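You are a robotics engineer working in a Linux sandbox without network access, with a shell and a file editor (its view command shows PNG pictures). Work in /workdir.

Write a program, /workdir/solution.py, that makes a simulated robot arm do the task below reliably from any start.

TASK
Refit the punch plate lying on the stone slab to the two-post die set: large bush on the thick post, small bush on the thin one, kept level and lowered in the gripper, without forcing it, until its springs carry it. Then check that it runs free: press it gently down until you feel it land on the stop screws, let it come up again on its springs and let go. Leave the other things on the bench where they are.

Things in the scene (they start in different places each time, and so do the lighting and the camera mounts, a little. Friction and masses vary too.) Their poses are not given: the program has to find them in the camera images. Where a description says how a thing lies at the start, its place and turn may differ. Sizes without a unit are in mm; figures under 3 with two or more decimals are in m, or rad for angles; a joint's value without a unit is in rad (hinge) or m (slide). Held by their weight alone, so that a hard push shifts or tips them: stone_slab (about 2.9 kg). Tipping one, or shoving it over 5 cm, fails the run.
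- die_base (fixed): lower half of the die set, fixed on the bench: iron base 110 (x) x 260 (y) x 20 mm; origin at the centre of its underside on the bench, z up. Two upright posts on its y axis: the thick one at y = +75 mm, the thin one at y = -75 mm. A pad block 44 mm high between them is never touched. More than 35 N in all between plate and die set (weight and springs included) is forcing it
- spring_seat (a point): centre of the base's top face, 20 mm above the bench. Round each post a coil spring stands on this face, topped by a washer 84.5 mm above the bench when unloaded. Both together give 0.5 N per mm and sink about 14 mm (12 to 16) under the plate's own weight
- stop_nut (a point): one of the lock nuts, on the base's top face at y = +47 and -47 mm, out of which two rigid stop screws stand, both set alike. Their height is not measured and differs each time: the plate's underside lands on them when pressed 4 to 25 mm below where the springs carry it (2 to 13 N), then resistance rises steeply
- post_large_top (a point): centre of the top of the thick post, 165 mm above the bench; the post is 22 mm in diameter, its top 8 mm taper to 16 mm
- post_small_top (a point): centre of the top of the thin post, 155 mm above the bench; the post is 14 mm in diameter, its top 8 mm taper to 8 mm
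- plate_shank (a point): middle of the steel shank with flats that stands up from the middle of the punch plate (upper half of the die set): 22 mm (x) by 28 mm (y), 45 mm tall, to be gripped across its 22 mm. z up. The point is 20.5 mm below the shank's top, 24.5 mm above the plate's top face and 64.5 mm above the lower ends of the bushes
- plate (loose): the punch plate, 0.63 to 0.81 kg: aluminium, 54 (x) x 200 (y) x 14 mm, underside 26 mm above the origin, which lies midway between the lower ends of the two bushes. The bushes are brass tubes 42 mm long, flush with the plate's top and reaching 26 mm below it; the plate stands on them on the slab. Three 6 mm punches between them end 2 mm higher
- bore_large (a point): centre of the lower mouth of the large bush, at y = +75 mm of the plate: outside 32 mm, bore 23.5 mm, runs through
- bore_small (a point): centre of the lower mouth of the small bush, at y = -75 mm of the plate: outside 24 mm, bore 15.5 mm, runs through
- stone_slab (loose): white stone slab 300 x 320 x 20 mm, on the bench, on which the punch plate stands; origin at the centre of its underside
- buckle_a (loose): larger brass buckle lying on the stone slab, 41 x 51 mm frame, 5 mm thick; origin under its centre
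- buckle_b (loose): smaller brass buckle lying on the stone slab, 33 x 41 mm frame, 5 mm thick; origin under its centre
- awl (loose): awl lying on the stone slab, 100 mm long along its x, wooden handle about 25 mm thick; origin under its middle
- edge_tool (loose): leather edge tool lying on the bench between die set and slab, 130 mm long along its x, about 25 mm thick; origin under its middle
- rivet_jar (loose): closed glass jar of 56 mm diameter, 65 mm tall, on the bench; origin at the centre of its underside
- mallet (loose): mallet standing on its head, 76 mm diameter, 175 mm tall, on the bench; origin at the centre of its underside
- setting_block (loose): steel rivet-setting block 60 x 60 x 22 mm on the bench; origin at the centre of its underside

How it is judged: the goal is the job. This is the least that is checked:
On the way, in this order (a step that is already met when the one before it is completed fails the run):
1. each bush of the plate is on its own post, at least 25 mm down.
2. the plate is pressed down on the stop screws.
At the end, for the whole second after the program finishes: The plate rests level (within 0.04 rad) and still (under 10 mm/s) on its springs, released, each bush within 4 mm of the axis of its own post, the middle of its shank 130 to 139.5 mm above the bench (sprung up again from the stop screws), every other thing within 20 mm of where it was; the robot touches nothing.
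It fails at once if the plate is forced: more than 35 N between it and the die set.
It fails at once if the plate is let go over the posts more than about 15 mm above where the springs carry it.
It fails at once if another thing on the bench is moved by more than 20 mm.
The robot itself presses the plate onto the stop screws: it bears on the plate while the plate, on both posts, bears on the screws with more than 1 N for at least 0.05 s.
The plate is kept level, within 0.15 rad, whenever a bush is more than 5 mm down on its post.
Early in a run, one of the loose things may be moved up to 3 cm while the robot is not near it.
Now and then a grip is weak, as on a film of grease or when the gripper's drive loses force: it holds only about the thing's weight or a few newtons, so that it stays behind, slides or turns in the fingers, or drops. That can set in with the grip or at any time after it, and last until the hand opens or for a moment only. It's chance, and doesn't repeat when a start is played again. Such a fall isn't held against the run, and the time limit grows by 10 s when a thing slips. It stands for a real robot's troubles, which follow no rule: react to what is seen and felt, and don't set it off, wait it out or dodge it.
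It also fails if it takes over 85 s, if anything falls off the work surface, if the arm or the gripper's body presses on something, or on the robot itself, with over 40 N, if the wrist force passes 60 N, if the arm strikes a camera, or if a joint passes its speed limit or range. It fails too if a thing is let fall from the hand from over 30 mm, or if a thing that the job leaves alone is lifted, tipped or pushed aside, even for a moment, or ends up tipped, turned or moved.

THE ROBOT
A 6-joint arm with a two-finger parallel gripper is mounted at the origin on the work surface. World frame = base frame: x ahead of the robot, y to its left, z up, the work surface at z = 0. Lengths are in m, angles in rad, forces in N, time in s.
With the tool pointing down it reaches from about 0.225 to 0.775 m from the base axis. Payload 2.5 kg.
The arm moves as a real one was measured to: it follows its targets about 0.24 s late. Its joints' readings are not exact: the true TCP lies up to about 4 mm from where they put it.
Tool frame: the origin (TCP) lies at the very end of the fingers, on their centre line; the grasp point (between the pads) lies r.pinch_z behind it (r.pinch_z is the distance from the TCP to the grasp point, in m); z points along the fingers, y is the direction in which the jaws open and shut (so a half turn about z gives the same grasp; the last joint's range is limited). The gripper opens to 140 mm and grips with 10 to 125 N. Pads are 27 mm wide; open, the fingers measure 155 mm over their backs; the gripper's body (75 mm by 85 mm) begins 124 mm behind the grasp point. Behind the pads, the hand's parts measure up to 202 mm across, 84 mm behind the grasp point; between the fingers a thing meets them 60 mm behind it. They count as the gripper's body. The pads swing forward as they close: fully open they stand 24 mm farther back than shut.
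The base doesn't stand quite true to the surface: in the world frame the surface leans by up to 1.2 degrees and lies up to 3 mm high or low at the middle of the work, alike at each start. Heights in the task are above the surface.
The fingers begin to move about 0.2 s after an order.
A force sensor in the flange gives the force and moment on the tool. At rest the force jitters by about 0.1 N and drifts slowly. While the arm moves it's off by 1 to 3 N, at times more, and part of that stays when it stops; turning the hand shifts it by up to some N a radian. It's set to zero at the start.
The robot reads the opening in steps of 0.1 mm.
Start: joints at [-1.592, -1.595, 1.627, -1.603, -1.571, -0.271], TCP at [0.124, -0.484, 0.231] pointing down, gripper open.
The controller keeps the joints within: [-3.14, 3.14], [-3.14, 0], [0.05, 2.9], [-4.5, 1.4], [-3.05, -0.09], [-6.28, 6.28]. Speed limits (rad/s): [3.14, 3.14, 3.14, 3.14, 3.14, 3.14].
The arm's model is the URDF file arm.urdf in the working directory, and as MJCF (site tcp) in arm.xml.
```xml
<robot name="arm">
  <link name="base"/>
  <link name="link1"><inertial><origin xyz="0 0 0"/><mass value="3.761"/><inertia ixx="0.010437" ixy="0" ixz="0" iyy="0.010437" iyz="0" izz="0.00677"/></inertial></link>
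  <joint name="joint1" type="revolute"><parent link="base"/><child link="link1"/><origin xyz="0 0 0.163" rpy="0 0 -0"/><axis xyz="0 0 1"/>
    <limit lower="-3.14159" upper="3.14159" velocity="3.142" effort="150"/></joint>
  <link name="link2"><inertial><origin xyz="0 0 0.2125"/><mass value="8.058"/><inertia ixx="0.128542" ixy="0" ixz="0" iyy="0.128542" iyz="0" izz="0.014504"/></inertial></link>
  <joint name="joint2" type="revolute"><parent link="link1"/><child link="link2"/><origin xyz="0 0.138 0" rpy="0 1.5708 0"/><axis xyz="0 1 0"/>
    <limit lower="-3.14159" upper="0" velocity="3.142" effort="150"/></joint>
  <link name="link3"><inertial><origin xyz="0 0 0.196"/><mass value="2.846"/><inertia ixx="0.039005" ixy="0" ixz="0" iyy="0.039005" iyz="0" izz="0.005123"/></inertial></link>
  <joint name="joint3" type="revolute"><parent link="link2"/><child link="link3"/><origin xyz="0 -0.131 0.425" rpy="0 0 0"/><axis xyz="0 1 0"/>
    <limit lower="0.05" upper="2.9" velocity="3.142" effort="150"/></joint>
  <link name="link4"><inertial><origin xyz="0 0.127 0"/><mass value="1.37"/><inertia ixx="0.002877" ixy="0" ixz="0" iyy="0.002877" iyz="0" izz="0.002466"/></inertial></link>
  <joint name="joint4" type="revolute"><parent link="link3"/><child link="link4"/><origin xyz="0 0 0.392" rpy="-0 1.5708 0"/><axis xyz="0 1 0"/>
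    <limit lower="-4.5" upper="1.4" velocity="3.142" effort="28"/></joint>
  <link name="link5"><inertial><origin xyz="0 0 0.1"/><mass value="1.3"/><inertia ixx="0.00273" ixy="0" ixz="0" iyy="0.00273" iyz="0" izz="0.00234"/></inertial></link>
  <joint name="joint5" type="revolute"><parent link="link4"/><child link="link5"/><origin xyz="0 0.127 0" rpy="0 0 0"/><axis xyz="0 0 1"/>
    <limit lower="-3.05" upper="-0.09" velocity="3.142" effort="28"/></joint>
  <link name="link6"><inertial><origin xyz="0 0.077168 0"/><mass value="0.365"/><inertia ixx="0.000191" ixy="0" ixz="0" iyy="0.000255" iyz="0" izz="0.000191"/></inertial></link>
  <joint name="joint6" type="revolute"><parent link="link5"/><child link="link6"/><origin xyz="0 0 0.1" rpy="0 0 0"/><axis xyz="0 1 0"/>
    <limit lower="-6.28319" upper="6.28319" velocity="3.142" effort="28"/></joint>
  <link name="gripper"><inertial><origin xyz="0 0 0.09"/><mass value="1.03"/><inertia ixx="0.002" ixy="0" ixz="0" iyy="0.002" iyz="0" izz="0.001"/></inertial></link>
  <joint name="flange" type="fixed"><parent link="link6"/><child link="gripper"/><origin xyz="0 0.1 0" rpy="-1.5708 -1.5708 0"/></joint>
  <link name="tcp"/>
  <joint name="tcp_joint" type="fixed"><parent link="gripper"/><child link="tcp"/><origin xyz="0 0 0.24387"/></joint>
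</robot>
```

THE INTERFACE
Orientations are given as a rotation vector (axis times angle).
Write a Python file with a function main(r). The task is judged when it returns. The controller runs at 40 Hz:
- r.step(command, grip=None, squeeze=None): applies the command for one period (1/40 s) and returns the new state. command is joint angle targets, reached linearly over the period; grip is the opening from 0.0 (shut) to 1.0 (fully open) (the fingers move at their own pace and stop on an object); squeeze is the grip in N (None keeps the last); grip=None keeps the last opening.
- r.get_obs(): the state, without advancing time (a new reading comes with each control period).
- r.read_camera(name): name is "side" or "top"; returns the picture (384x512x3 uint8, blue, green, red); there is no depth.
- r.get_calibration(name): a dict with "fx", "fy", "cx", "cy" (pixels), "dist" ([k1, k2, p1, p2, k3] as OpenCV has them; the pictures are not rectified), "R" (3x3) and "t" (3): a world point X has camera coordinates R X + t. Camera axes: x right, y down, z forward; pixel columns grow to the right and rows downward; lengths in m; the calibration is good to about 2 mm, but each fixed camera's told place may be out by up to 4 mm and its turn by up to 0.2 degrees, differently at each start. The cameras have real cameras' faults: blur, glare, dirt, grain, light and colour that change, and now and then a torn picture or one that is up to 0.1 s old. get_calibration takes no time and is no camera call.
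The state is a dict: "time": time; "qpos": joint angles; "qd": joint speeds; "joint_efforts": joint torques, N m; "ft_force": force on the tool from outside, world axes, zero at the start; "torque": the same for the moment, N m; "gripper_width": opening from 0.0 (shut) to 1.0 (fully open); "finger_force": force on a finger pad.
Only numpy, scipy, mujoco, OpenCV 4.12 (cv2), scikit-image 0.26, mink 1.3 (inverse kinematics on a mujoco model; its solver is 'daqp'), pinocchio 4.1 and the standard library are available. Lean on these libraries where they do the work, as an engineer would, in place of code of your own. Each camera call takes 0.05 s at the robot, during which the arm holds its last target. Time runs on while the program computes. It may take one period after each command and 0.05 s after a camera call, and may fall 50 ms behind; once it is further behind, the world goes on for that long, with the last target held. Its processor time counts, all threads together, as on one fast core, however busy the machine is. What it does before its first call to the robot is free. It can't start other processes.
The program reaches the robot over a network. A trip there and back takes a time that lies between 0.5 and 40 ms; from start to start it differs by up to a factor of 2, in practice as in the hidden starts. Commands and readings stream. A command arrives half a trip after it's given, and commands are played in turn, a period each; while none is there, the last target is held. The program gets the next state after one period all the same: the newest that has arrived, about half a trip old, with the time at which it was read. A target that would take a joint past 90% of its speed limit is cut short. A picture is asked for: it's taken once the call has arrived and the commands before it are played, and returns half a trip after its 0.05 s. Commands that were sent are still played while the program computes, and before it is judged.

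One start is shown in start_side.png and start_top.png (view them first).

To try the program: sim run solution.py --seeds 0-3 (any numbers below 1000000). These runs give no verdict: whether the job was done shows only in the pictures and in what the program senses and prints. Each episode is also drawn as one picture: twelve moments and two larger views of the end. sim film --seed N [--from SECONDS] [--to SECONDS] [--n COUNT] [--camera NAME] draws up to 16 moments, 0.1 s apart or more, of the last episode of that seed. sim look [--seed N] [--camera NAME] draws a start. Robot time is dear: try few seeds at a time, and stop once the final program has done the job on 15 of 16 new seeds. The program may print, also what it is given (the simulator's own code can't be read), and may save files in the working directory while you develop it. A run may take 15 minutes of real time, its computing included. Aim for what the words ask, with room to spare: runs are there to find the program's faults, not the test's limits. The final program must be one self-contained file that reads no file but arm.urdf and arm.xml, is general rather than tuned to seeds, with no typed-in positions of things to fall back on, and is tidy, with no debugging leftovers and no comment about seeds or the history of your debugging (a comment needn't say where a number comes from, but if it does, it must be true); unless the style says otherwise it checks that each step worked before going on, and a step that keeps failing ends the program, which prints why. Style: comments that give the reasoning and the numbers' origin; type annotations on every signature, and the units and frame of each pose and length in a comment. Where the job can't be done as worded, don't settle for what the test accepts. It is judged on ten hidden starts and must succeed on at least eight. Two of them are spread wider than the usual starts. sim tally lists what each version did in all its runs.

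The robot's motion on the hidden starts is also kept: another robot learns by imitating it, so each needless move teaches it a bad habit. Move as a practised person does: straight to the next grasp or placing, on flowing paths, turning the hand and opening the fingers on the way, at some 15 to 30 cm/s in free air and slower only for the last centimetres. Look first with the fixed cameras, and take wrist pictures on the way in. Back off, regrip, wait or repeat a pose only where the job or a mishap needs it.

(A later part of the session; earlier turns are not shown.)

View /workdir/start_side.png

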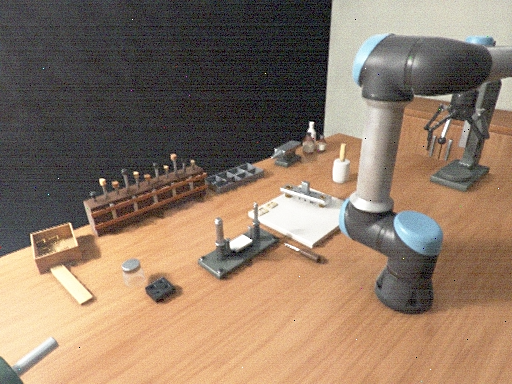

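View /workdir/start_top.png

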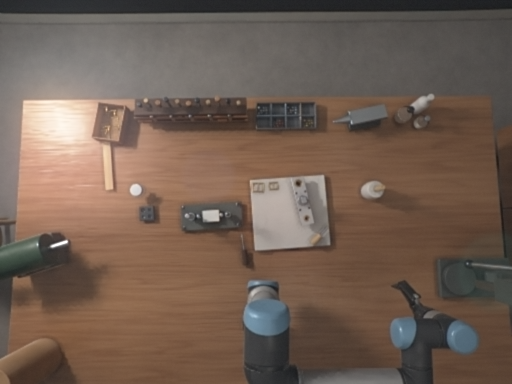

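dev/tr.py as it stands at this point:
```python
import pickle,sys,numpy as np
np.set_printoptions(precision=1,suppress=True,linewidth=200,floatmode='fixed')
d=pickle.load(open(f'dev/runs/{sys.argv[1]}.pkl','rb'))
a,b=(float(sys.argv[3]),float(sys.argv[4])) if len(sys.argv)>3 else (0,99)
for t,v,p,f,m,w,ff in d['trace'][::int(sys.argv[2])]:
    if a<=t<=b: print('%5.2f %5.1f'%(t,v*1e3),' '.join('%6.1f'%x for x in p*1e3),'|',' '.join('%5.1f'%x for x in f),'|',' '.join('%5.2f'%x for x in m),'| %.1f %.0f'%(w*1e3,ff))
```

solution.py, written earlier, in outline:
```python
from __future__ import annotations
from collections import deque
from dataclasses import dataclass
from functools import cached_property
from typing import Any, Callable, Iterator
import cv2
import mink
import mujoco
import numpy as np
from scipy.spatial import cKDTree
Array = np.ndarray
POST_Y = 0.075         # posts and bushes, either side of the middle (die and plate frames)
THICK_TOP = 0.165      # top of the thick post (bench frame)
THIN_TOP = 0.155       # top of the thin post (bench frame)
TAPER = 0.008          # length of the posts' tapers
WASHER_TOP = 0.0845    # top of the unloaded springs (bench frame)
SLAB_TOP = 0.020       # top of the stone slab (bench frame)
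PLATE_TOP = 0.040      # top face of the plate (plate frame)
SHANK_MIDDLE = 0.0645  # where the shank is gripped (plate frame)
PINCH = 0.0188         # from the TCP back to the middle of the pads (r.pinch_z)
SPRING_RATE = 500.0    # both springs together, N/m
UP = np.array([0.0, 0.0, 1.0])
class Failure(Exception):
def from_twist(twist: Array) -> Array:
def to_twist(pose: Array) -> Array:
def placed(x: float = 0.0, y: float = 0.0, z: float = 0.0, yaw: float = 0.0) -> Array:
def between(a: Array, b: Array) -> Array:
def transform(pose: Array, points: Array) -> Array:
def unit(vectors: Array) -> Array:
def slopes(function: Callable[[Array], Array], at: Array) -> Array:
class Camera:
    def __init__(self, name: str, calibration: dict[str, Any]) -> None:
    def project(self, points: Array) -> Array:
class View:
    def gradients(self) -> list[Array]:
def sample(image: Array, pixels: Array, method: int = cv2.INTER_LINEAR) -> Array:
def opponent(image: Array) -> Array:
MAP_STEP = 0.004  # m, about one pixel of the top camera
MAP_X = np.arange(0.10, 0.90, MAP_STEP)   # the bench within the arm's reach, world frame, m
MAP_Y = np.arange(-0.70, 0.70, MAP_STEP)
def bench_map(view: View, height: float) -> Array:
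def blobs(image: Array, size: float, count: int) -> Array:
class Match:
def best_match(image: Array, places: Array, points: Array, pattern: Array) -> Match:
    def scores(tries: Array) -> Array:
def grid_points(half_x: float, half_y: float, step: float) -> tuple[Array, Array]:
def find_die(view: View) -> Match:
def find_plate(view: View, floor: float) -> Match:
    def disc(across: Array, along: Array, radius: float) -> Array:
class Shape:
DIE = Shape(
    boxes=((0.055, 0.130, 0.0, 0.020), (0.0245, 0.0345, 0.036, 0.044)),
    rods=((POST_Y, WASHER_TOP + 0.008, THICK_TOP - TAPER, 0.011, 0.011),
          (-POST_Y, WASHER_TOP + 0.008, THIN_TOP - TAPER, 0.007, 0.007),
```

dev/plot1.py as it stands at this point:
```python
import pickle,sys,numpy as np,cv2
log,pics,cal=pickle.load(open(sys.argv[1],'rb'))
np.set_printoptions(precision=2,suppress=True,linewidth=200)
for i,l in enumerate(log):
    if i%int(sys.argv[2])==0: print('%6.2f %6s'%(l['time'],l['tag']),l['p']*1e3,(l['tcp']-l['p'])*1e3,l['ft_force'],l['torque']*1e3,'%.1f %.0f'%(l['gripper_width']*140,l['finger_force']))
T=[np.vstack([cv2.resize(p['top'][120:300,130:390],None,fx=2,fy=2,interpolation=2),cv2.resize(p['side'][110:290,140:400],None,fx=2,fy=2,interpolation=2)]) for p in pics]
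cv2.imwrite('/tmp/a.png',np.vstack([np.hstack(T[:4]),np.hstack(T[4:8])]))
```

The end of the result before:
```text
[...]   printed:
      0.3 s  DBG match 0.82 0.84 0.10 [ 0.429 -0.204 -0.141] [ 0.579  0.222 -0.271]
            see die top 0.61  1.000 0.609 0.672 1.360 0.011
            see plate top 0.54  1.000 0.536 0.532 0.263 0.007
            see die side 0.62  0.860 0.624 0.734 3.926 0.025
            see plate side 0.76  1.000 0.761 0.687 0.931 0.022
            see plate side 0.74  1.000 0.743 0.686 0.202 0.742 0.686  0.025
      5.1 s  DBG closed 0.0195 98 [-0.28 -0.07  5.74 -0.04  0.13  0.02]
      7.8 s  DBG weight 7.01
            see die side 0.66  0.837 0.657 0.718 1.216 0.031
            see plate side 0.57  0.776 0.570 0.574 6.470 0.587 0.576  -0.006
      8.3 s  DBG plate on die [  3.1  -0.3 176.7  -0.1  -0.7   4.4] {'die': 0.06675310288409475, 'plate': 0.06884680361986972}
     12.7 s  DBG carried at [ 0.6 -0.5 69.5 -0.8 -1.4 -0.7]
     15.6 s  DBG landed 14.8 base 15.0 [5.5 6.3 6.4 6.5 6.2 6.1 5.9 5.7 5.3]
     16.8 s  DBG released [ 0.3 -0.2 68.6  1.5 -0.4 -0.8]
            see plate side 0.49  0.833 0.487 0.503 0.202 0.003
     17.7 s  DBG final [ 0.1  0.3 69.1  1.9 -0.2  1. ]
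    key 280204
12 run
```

```bash
cd /workdir; cat > dev/show.py <<'E'
import sys,pickle,numpy as np,cv2
def draw(im,dbg,Z=6,W=80,H=56):
    px,n,res,cl=dbg; c=((px.max((0,1))+px.min((0,1)))/2).round().astype(int)-[W//2,H//2-4]
    im=cv2.resize(im[c[1]:c[1]+H,c[0]:c[0]+W],None,fx=Z,fy=Z,interpolation=cv2.INTER_CUBIC); im=np.clip(im*230/np.percentile(im,98),0,255).astype('u1')
    for p,e,k in zip(px,res,cl):
        cv2.polylines(im,[(((p-c+.5)*Z-.5)*8).astype('i4')],False,(0,255,0) if abs(e)<.6 and k>.2 else (0,0,255),1,cv2.LINE_AA,3)
    return im
T=[]
for k in sys.argv[1:]:
    O=pickle.load(open(f'dev/runs/{k}.pkl','rb'))['obs']
    i=[j for j,o in enumerate(O) if o[0]=='die'][2]+1
    T.append(draw(O[i][2],O[i][3])); cv2.putText(T[-1],k,(5,20),0,.6,(255,255,0),2)
while len(T)%4:T.append(T[0]*0)
cv2.imwrite('/tmp/a.png',np.vstack([np.hstack(T[i:i+4]) for i in range(0,len(T),4)]))
E
python dev/show.py 143624 353405 22367 263597 235626 213869 18264 205560 90534 315755 55286 369751 101194 280204; for k in 22367 55286; do python dev/tr.py $k 3; echo; done
```

View /tmp/a.png

```text
 8.18 -14.0    3.0    3.8  173.2    1.1    0.4    0.3 |   0.4   0.3   0.7 | -0.08  0.10 -0.00 | 19.2 98
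 8.25 -14.0    1.9    2.5  171.7    0.7    0.3    0.2 |   0.1   0.0   0.3 | -0.02  0.03 -0.01 | 19.2 98
 8.32 -14.0    1.1    1.5  170.2    0.4    0.2    0.1 |  -0.2   0.1   0.1 | -0.07 -0.03 -0.01 | 19.2 98
 8.40 -14.0    0.6    0.9  169.0    0.3   -0.0    0.0 |  -0.0   0.2   0.1 | -0.08  0.00 -0.00 | 19.2 98
 8.47  -2.7    0.6    0.7  168.1    0.7   -0.8   -0.0 |   0.7  -0.9   4.6 |  0.21  0.22  0.01 | 19.2 98
 8.55   4.2    0.7    0.6  167.5    1.3   -1.8   -0.1 |   0.4  -1.8   9.7 |  0.42  0.32  0.04 | 19.2 99
 8.62   4.2    0.8    0.6  167.0    1.8   -2.5   -0.1 |  -0.0  -2.7  13.8 |  0.63  0.34  0.07 | 19.2 99
 8.70   4.2    0.8    0.6  166.9    2.1   -3.0   -0.1 |  -0.2  -3.0  16.5 |  0.71  0.39  0.09 | 19.2 100
 8.78   4.2    0.8    0.6  166.9    2.3   -3.1   -0.1 |  -0.4  -3.0  16.7 |  0.77  0.38  0.08 | 19.2 100
 8.85   4.2    0.8    0.6  166.9    2.4   -3.1   -0.1 |  -0.0  -2.1  15.7 |  0.82  0.34  0.06 | 19.2 100
 8.93   4.2    0.7    0.6  167.0    2.5   -2.9   -0.1 |   0.4  -0.8  13.8 |  0.82  0.30  0.01 | 19.2 99
 9.00   4.2    0.7    0.6  167.2    2.5   -2.6   -0.1 |   0.6   0.5  11.8 |  0.85  0.22 -0.03 | 19.2 99
 9.07   4.2    0.6    0.6  167.3    2.5   -2.3   -0.1 |   0.8   1.6   9.7 |  0.87  0.14 -0.07 | 19.2 99
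 9.15   4.2    0.5    0.5  167.5    2.2   -2.0   -0.0 |   0.8   1.6   8.6 |  0.75  0.17 -0.05 | 19.2 99
 9.22   4.2    0.4    0.4  167.6    1.9   -1.7   -0.0 |   0.6   1.5   7.2 |  0.62  0.14 -0.04 | 19.2 98

 8.56 -14.0   -0.1   -2.4  173.5   -4.1    4.3   -0.4 |   0.2  -0.3   0.1 |  0.05  0.04 -0.00 | 19.5 98
 8.63 -14.0   -0.1   -1.5  171.9   -2.7    2.9   -0.2 |  -0.1  -0.2   0.5 |  0.04 -0.03  0.00 | 19.5 98
 8.71 -14.0   -0.0   -0.9  170.4   -1.6    1.6   -0.1 |  -0.2  -0.2   0.1 |  0.06 -0.03 -0.00 | 19.5 98
 8.78 -14.0   -0.0   -0.4  169.1   -0.9    0.9   -0.1 |  -0.1  -0.4   0.3 |  0.01  0.01  0.00 | 19.5 98
 8.86   1.9    0.3   -0.1  168.4    0.1   -0.8   -0.1 |  -0.6  -1.3   6.1 |  0.44  0.10  0.04 | 19.5 99
 8.93   4.2    0.6    0.1  167.9    0.8   -2.2   -0.1 |  -1.1  -2.2  11.8 |  0.72  0.17  0.07 | 19.5 99
 9.01   4.2    0.7    0.3  167.7    1.3   -3.1   -0.1 |  -1.0  -2.7  15.5 |  0.88  0.35  0.10 | 19.5 99
 9.08   4.2    0.8    0.3  167.6    1.5   -3.6   -0.1 |  -1.0  -2.9  17.1 |  0.98  0.44  0.12 | 19.5 100
 9.16   4.2    0.8    0.3  167.7    1.7   -3.8   -0.1 |  -1.0  -2.9  17.2 |  1.00  0.46  0.12 | 19.5 100
 9.23   4.2    0.8    0.3  167.7    1.7   -3.8   -0.2 |  -0.5  -2.5  16.1 |  1.06  0.40  0.08 | 19.5 99
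 9.31   4.2    0.7    0.3  167.8    1.8   -3.6   -0.2 |  -0.1  -1.6  14.6 |  1.00  0.30  0.04 | 19.5 99
 9.38   4.2    0.7    0.3  167.9    1.8   -3.4   -0.1 |   0.4  -0.9  12.6 |  1.02  0.26 -0.00 | 19.5 99
 9.46   4.2    0.6    0.3  168.0    1.9   -3.1   -0.1 |   0.6   0.2  10.7 |  0.97  0.14 -0.05 | 19.5 99
 9.53   4.2    0.5    0.3  168.1    1.8   -2.7   -0.0 |   1.0   0.9   8.8 |  0.92  0.15 -0.07 | 19.5 99
 9.61   4.2    0.4    0.2  168.3    1.6   -2.3   -0.0 |   0.6   1.1   7.6 |  0.75  0.12 -0.05 | 19.5 99
```

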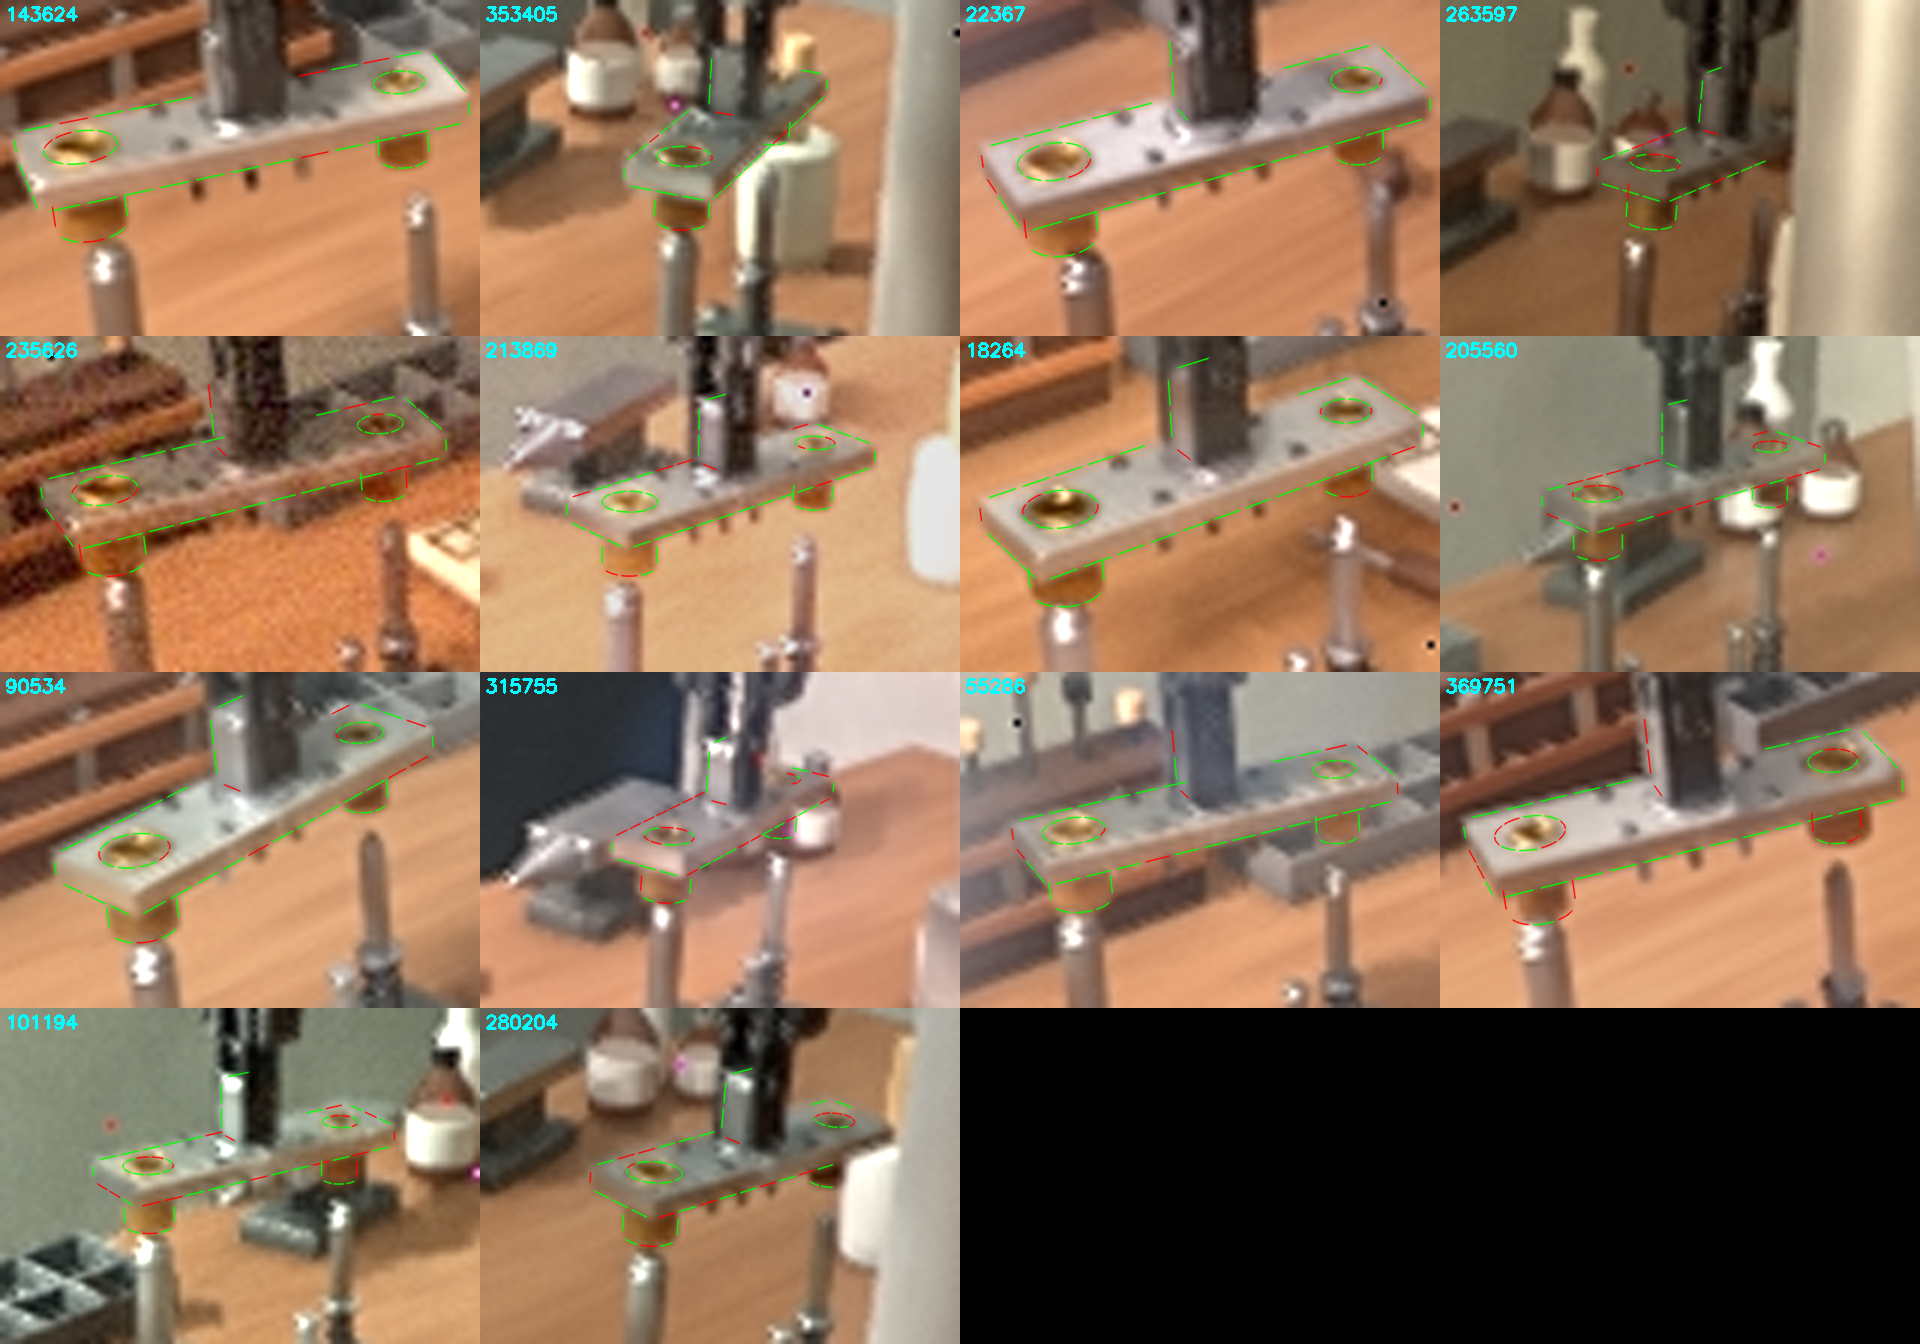

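```bash
cd /workdir; cat > dev/replay.py <<'E'
import sys,pickle,glob,os; sys.path.insert(0,'/workdir')
import numpy as np, solution as S
from solution import *
np.set_printoptions(precision=1,suppress=True,linewidth=200,floatmode='fixed')
K=Kinematics()
def load(f):
    d=pickle.load(open(f,'rb')); L=d['log']; cams={e[2]:Camera(e[2],e[1]) for e in L if e[0]=='cal'}
    views=[];cur=[]
    for i,e in enumerate(L):
        if e[0]=='pic': cur.append(e)
        elif e[0]=='obs' and cur: views.append((e[1]['time'],View(cams[cur[0][2]],np.mean([c[1] for c in cur],0,dtype='f4'),e[1]['qpos']))); cur=[]
    st=[e for e in L if e[0]=='step']; byt={e[1]['time']:e[1] for e in st}
    g=next(i for i,e in enumerate(st) if e[1]['finger_force']>60); tg=st[g+3][1]['time']
    tr=[(t,v,p,f,byt[t]['qpos']) for t,v,p,f,*_ in d['trace']]
    R=dict(cams=cams,pre=[v for t,v in views if t<tg],hover=[v for t,v in views if t>tg][0],qg=st[g+3][1]['qpos'],key=os.path.basename(f)[:-4],st=st,g=g)
    R['slide']=[(q,f) for t,v,p,f,q in tr if .085<p[2]<.14 and v<0]
    R['spring']=[(q,f) for t,v,p,f,q in tr if .055<p[2]<.078 and v<-.002 and f[2]<12 and f[2]>2]
    R['rim']=[(q,f) for t,v,p,f,q in tr if p[2]>.1635 and f[2]>6 and np.hypot(*f[:2])<.4*f[2]][:1]
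    R['die'],R['plate']=find_die(R['pre'][0]),find_plate(R['pre'][0],.02)
    return R
def run(R,init=None,hook=None):
    b=Belief(K,R['cams']); D,P=R['die'].place,R['plate'].place
    if init: init(b)
    b.put('die',placed(D[0],D[1],0,D[2]),[.005,.005,1e-4,1e-4,1e-4,.02]); b.put('plate',placed(P[0],P[1],.02,P[2]),[.005,.005,3e-4,1e-3,1e-3,.02]); b.vote['plate']=.2*R['plate'].margin
    for v in R['pre'][:2]:
        for n in('die','plate'): b.observe(n,v)
    for v in R['pre'][2:]: b.observe('plate',v)
    b.take_hold(R['qg'])
    if hook: hook(b)
    e0=err(R,b); b.observe('die',R['hover']); b.observe('plate',R['hover']); return b,e0,err(R,b)
def err(R,b):
    pd=lambda q:between(b.part(b.state,'die',q),b.part(b.state,'plate',q))
    e=np.full(5,np.nan)
    if R['slide']:
        for k,y in((0,.075),(3,-.075)):
            x=np.mean([transform(pd(q),np.array([0,y,.02]))[:2]-[0,y] for q,f in R['slide']],0)
            if k==0:e[:2]=x
            else:e[3]=x[0]
        e[4]=np.mean([pd(q)[2,3]+f[2]/500-.0845 for q,f in R['spring']])
    if R['rim']: e[2]=transform(pd(R['rim'][0][0]),np.array([0,.075,0]))[2]-.165
    return e*1e3
if __name__=='__main__':
    RS=[load(f) for f in sorted(glob.glob('dev/runs/*.pkl'),key=os.path.getmtime)]
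    A=[];y=[]
    for R in RS:
        b,e0,e1=run(R); hg=K.hand(R['qg'])[:3,3]
        z=np.mean([K.hand(q)[2,3]+f[2]/500-.0845 for q,f in R['spring']]) if R['slide'] else K.hand(R['rim'][0][0])[2,3]-.165+.0005
        dz=(z-(hg[2]-.02))*1e3; d=R['die'].place[:2]-R['plate'].place[:2]
        A.append([1,*d]);y.append(dz)
        print('%7s'%R['key'],R['die'].place[:2]*1e3,d*1e3,'dz %.1f'%dz,e0,e1,b.state[12:15]*1e3,b.state[15:21]*1e3)
    c=np.linalg.lstsq(np.array(A),y,rcond=None)[0]; print(c,np.array(A)@c-y)
E
OMP_NUM_THREADS=1 python dev/replay.py
```

```text
 353405 [ 453.0 -226.7] [  -3.8 -408.0] dz 0.5 [-0.0 -0.8  nan -0.0 -0.6] [ 0.1 -0.2  nan  0.1 -0.5] [-0.8 -2.3  3.7] [ 0.1 -0.1  0.0 -0.0  0.2  0.1]
 143624 [507.3 314.0] [ -6.8 486.8] dz -0.2 [-5.7 -5.2  nan -5.4 -0.6] [-1.1 -0.5  nan -0.9  1.3] [-0.9 -2.6  1.1] [-1.0  0.0 -2.0 -1.5 -0.5 -0.1]
  22367 [416.5 272.8] [-136.3  602.0] dz -2.5 [nan nan 0.6 nan nan] [nan nan 3.0 nan nan] [ 0.1 -7.3 -8.4] [-0.8  0.4 -2.4 -1.9 -0.2 -0.1]
 213869 [ 472.0 -137.0] [-108.0 -244.3] dz -1.4 [-2.0  5.9  nan -1.5 -1.8] [ 0.1 -0.2  nan  0.1 -0.9] [-0.5 -0.5 -3.0] [-1.2  0.5 -0.6 -0.4  0.2  0.2]
 235626 [570.0 199.0] [ 49.5 374.5] dz 0.9 [-2.6 -2.3  nan -2.8  2.7] [-3.4 -0.3  nan -3.7  3.4] [-1.0 -6.6 -1.4] [ 0.1 -0.0 -0.0 -0.2  0.1  0.1]
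 263597 [ 505.0 -334.7] [  95.8 -627.5] dz 2.2 [-0.8 10.6  nan -0.1 -0.6] [-1.2  1.6  nan -0.9  1.3] [-0.8 -1.4 -2.0] [-2.0 -0.2 -0.7 -0.4 -0.8 -0.1]
  18264 [433.5 269.5] [-128.0  470.3] dz -1.4 [-2.2  3.0  nan -1.9  3.2] [-1.1  0.1  nan -0.8  4.0] [-0.6 -8.8 -7.9] [-0.5 -0.2 -0.8 -0.6 -0.5  0.0]
 205560 [ 619.0 -257.0] [ 121.0 -531.0] dz 1.9 [-0.8  1.0  nan -2.3 -0.5] [-0.2  1.2  nan -1.5  0.7] [-0.8 -1.5 -5.0] [-0.1 -0.3 -0.5 -0.4  0.1 -0.0]
  90534 [532.0 279.0] [-25.2 555.3] dz -1.4 [-4.1  1.8  nan -4.1  1.3] [-2.6  1.6  nan -2.7  2.2] [-0.6 -6.4  3.1] [-0.4  0.0 -0.8 -0.8 -0.1  0.0]
 315755 [ 599.3 -275.5] [  72.0 -425.5] dz 1.4 [-5.5  0.3  nan -6.4  1.5] [-3.0  1.8  nan -3.9  1.2] [-2.7 -0.2  0.6] [ 0.3  0.1 -0.4 -0.3  0.3  0.3]
  55286 [623.8 205.5] [110.3 613.0] dz 1.2 [nan nan 2.7 nan nan] [nan nan 3.4 nan nan] [-1.3 -3.3  4.7] [-0.6  0.2  0.2  0.2 -1.0  0.0]
 369751 [489.5 279.3] [126.8 602.0] dz 0.9 [nan nan 2.7 nan nan] [nan nan 2.2 nan nan] [ 0.1 -2.8  0.1] [-0.5 -0.0  0.0  0.1  0.0  0.2]
 101194 [ 643.3 -145.0] [  10.5 -392.3] dz 0.6 [-4.2 -1.3  nan -3.4 -0.6] [-1.6  0.2  nan -1.3  1.1] [-0.8  0.8  0.8] [-0.0  0.0 -0.7 -0.6  0.1  0.0]
 280204 [ 429.0 -204.2] [-150.3 -425.8] dz -1.6 [-3.0  0.6  nan -3.6 -2.7] [ 0.2 -0.3  nan  0.2 -0.5] [-0.1  1.3 -1.5] [ 0.2  0.7 -1.2 -1.0  0.5  0.1]
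[ 0.1 13.3 -0.9] [-0.1 -0.3  0.2  0.2 -0.4 -0.3 -0.6  0.3  0.7  0.1 -0.2  0.3 -0.0  0.1]
```

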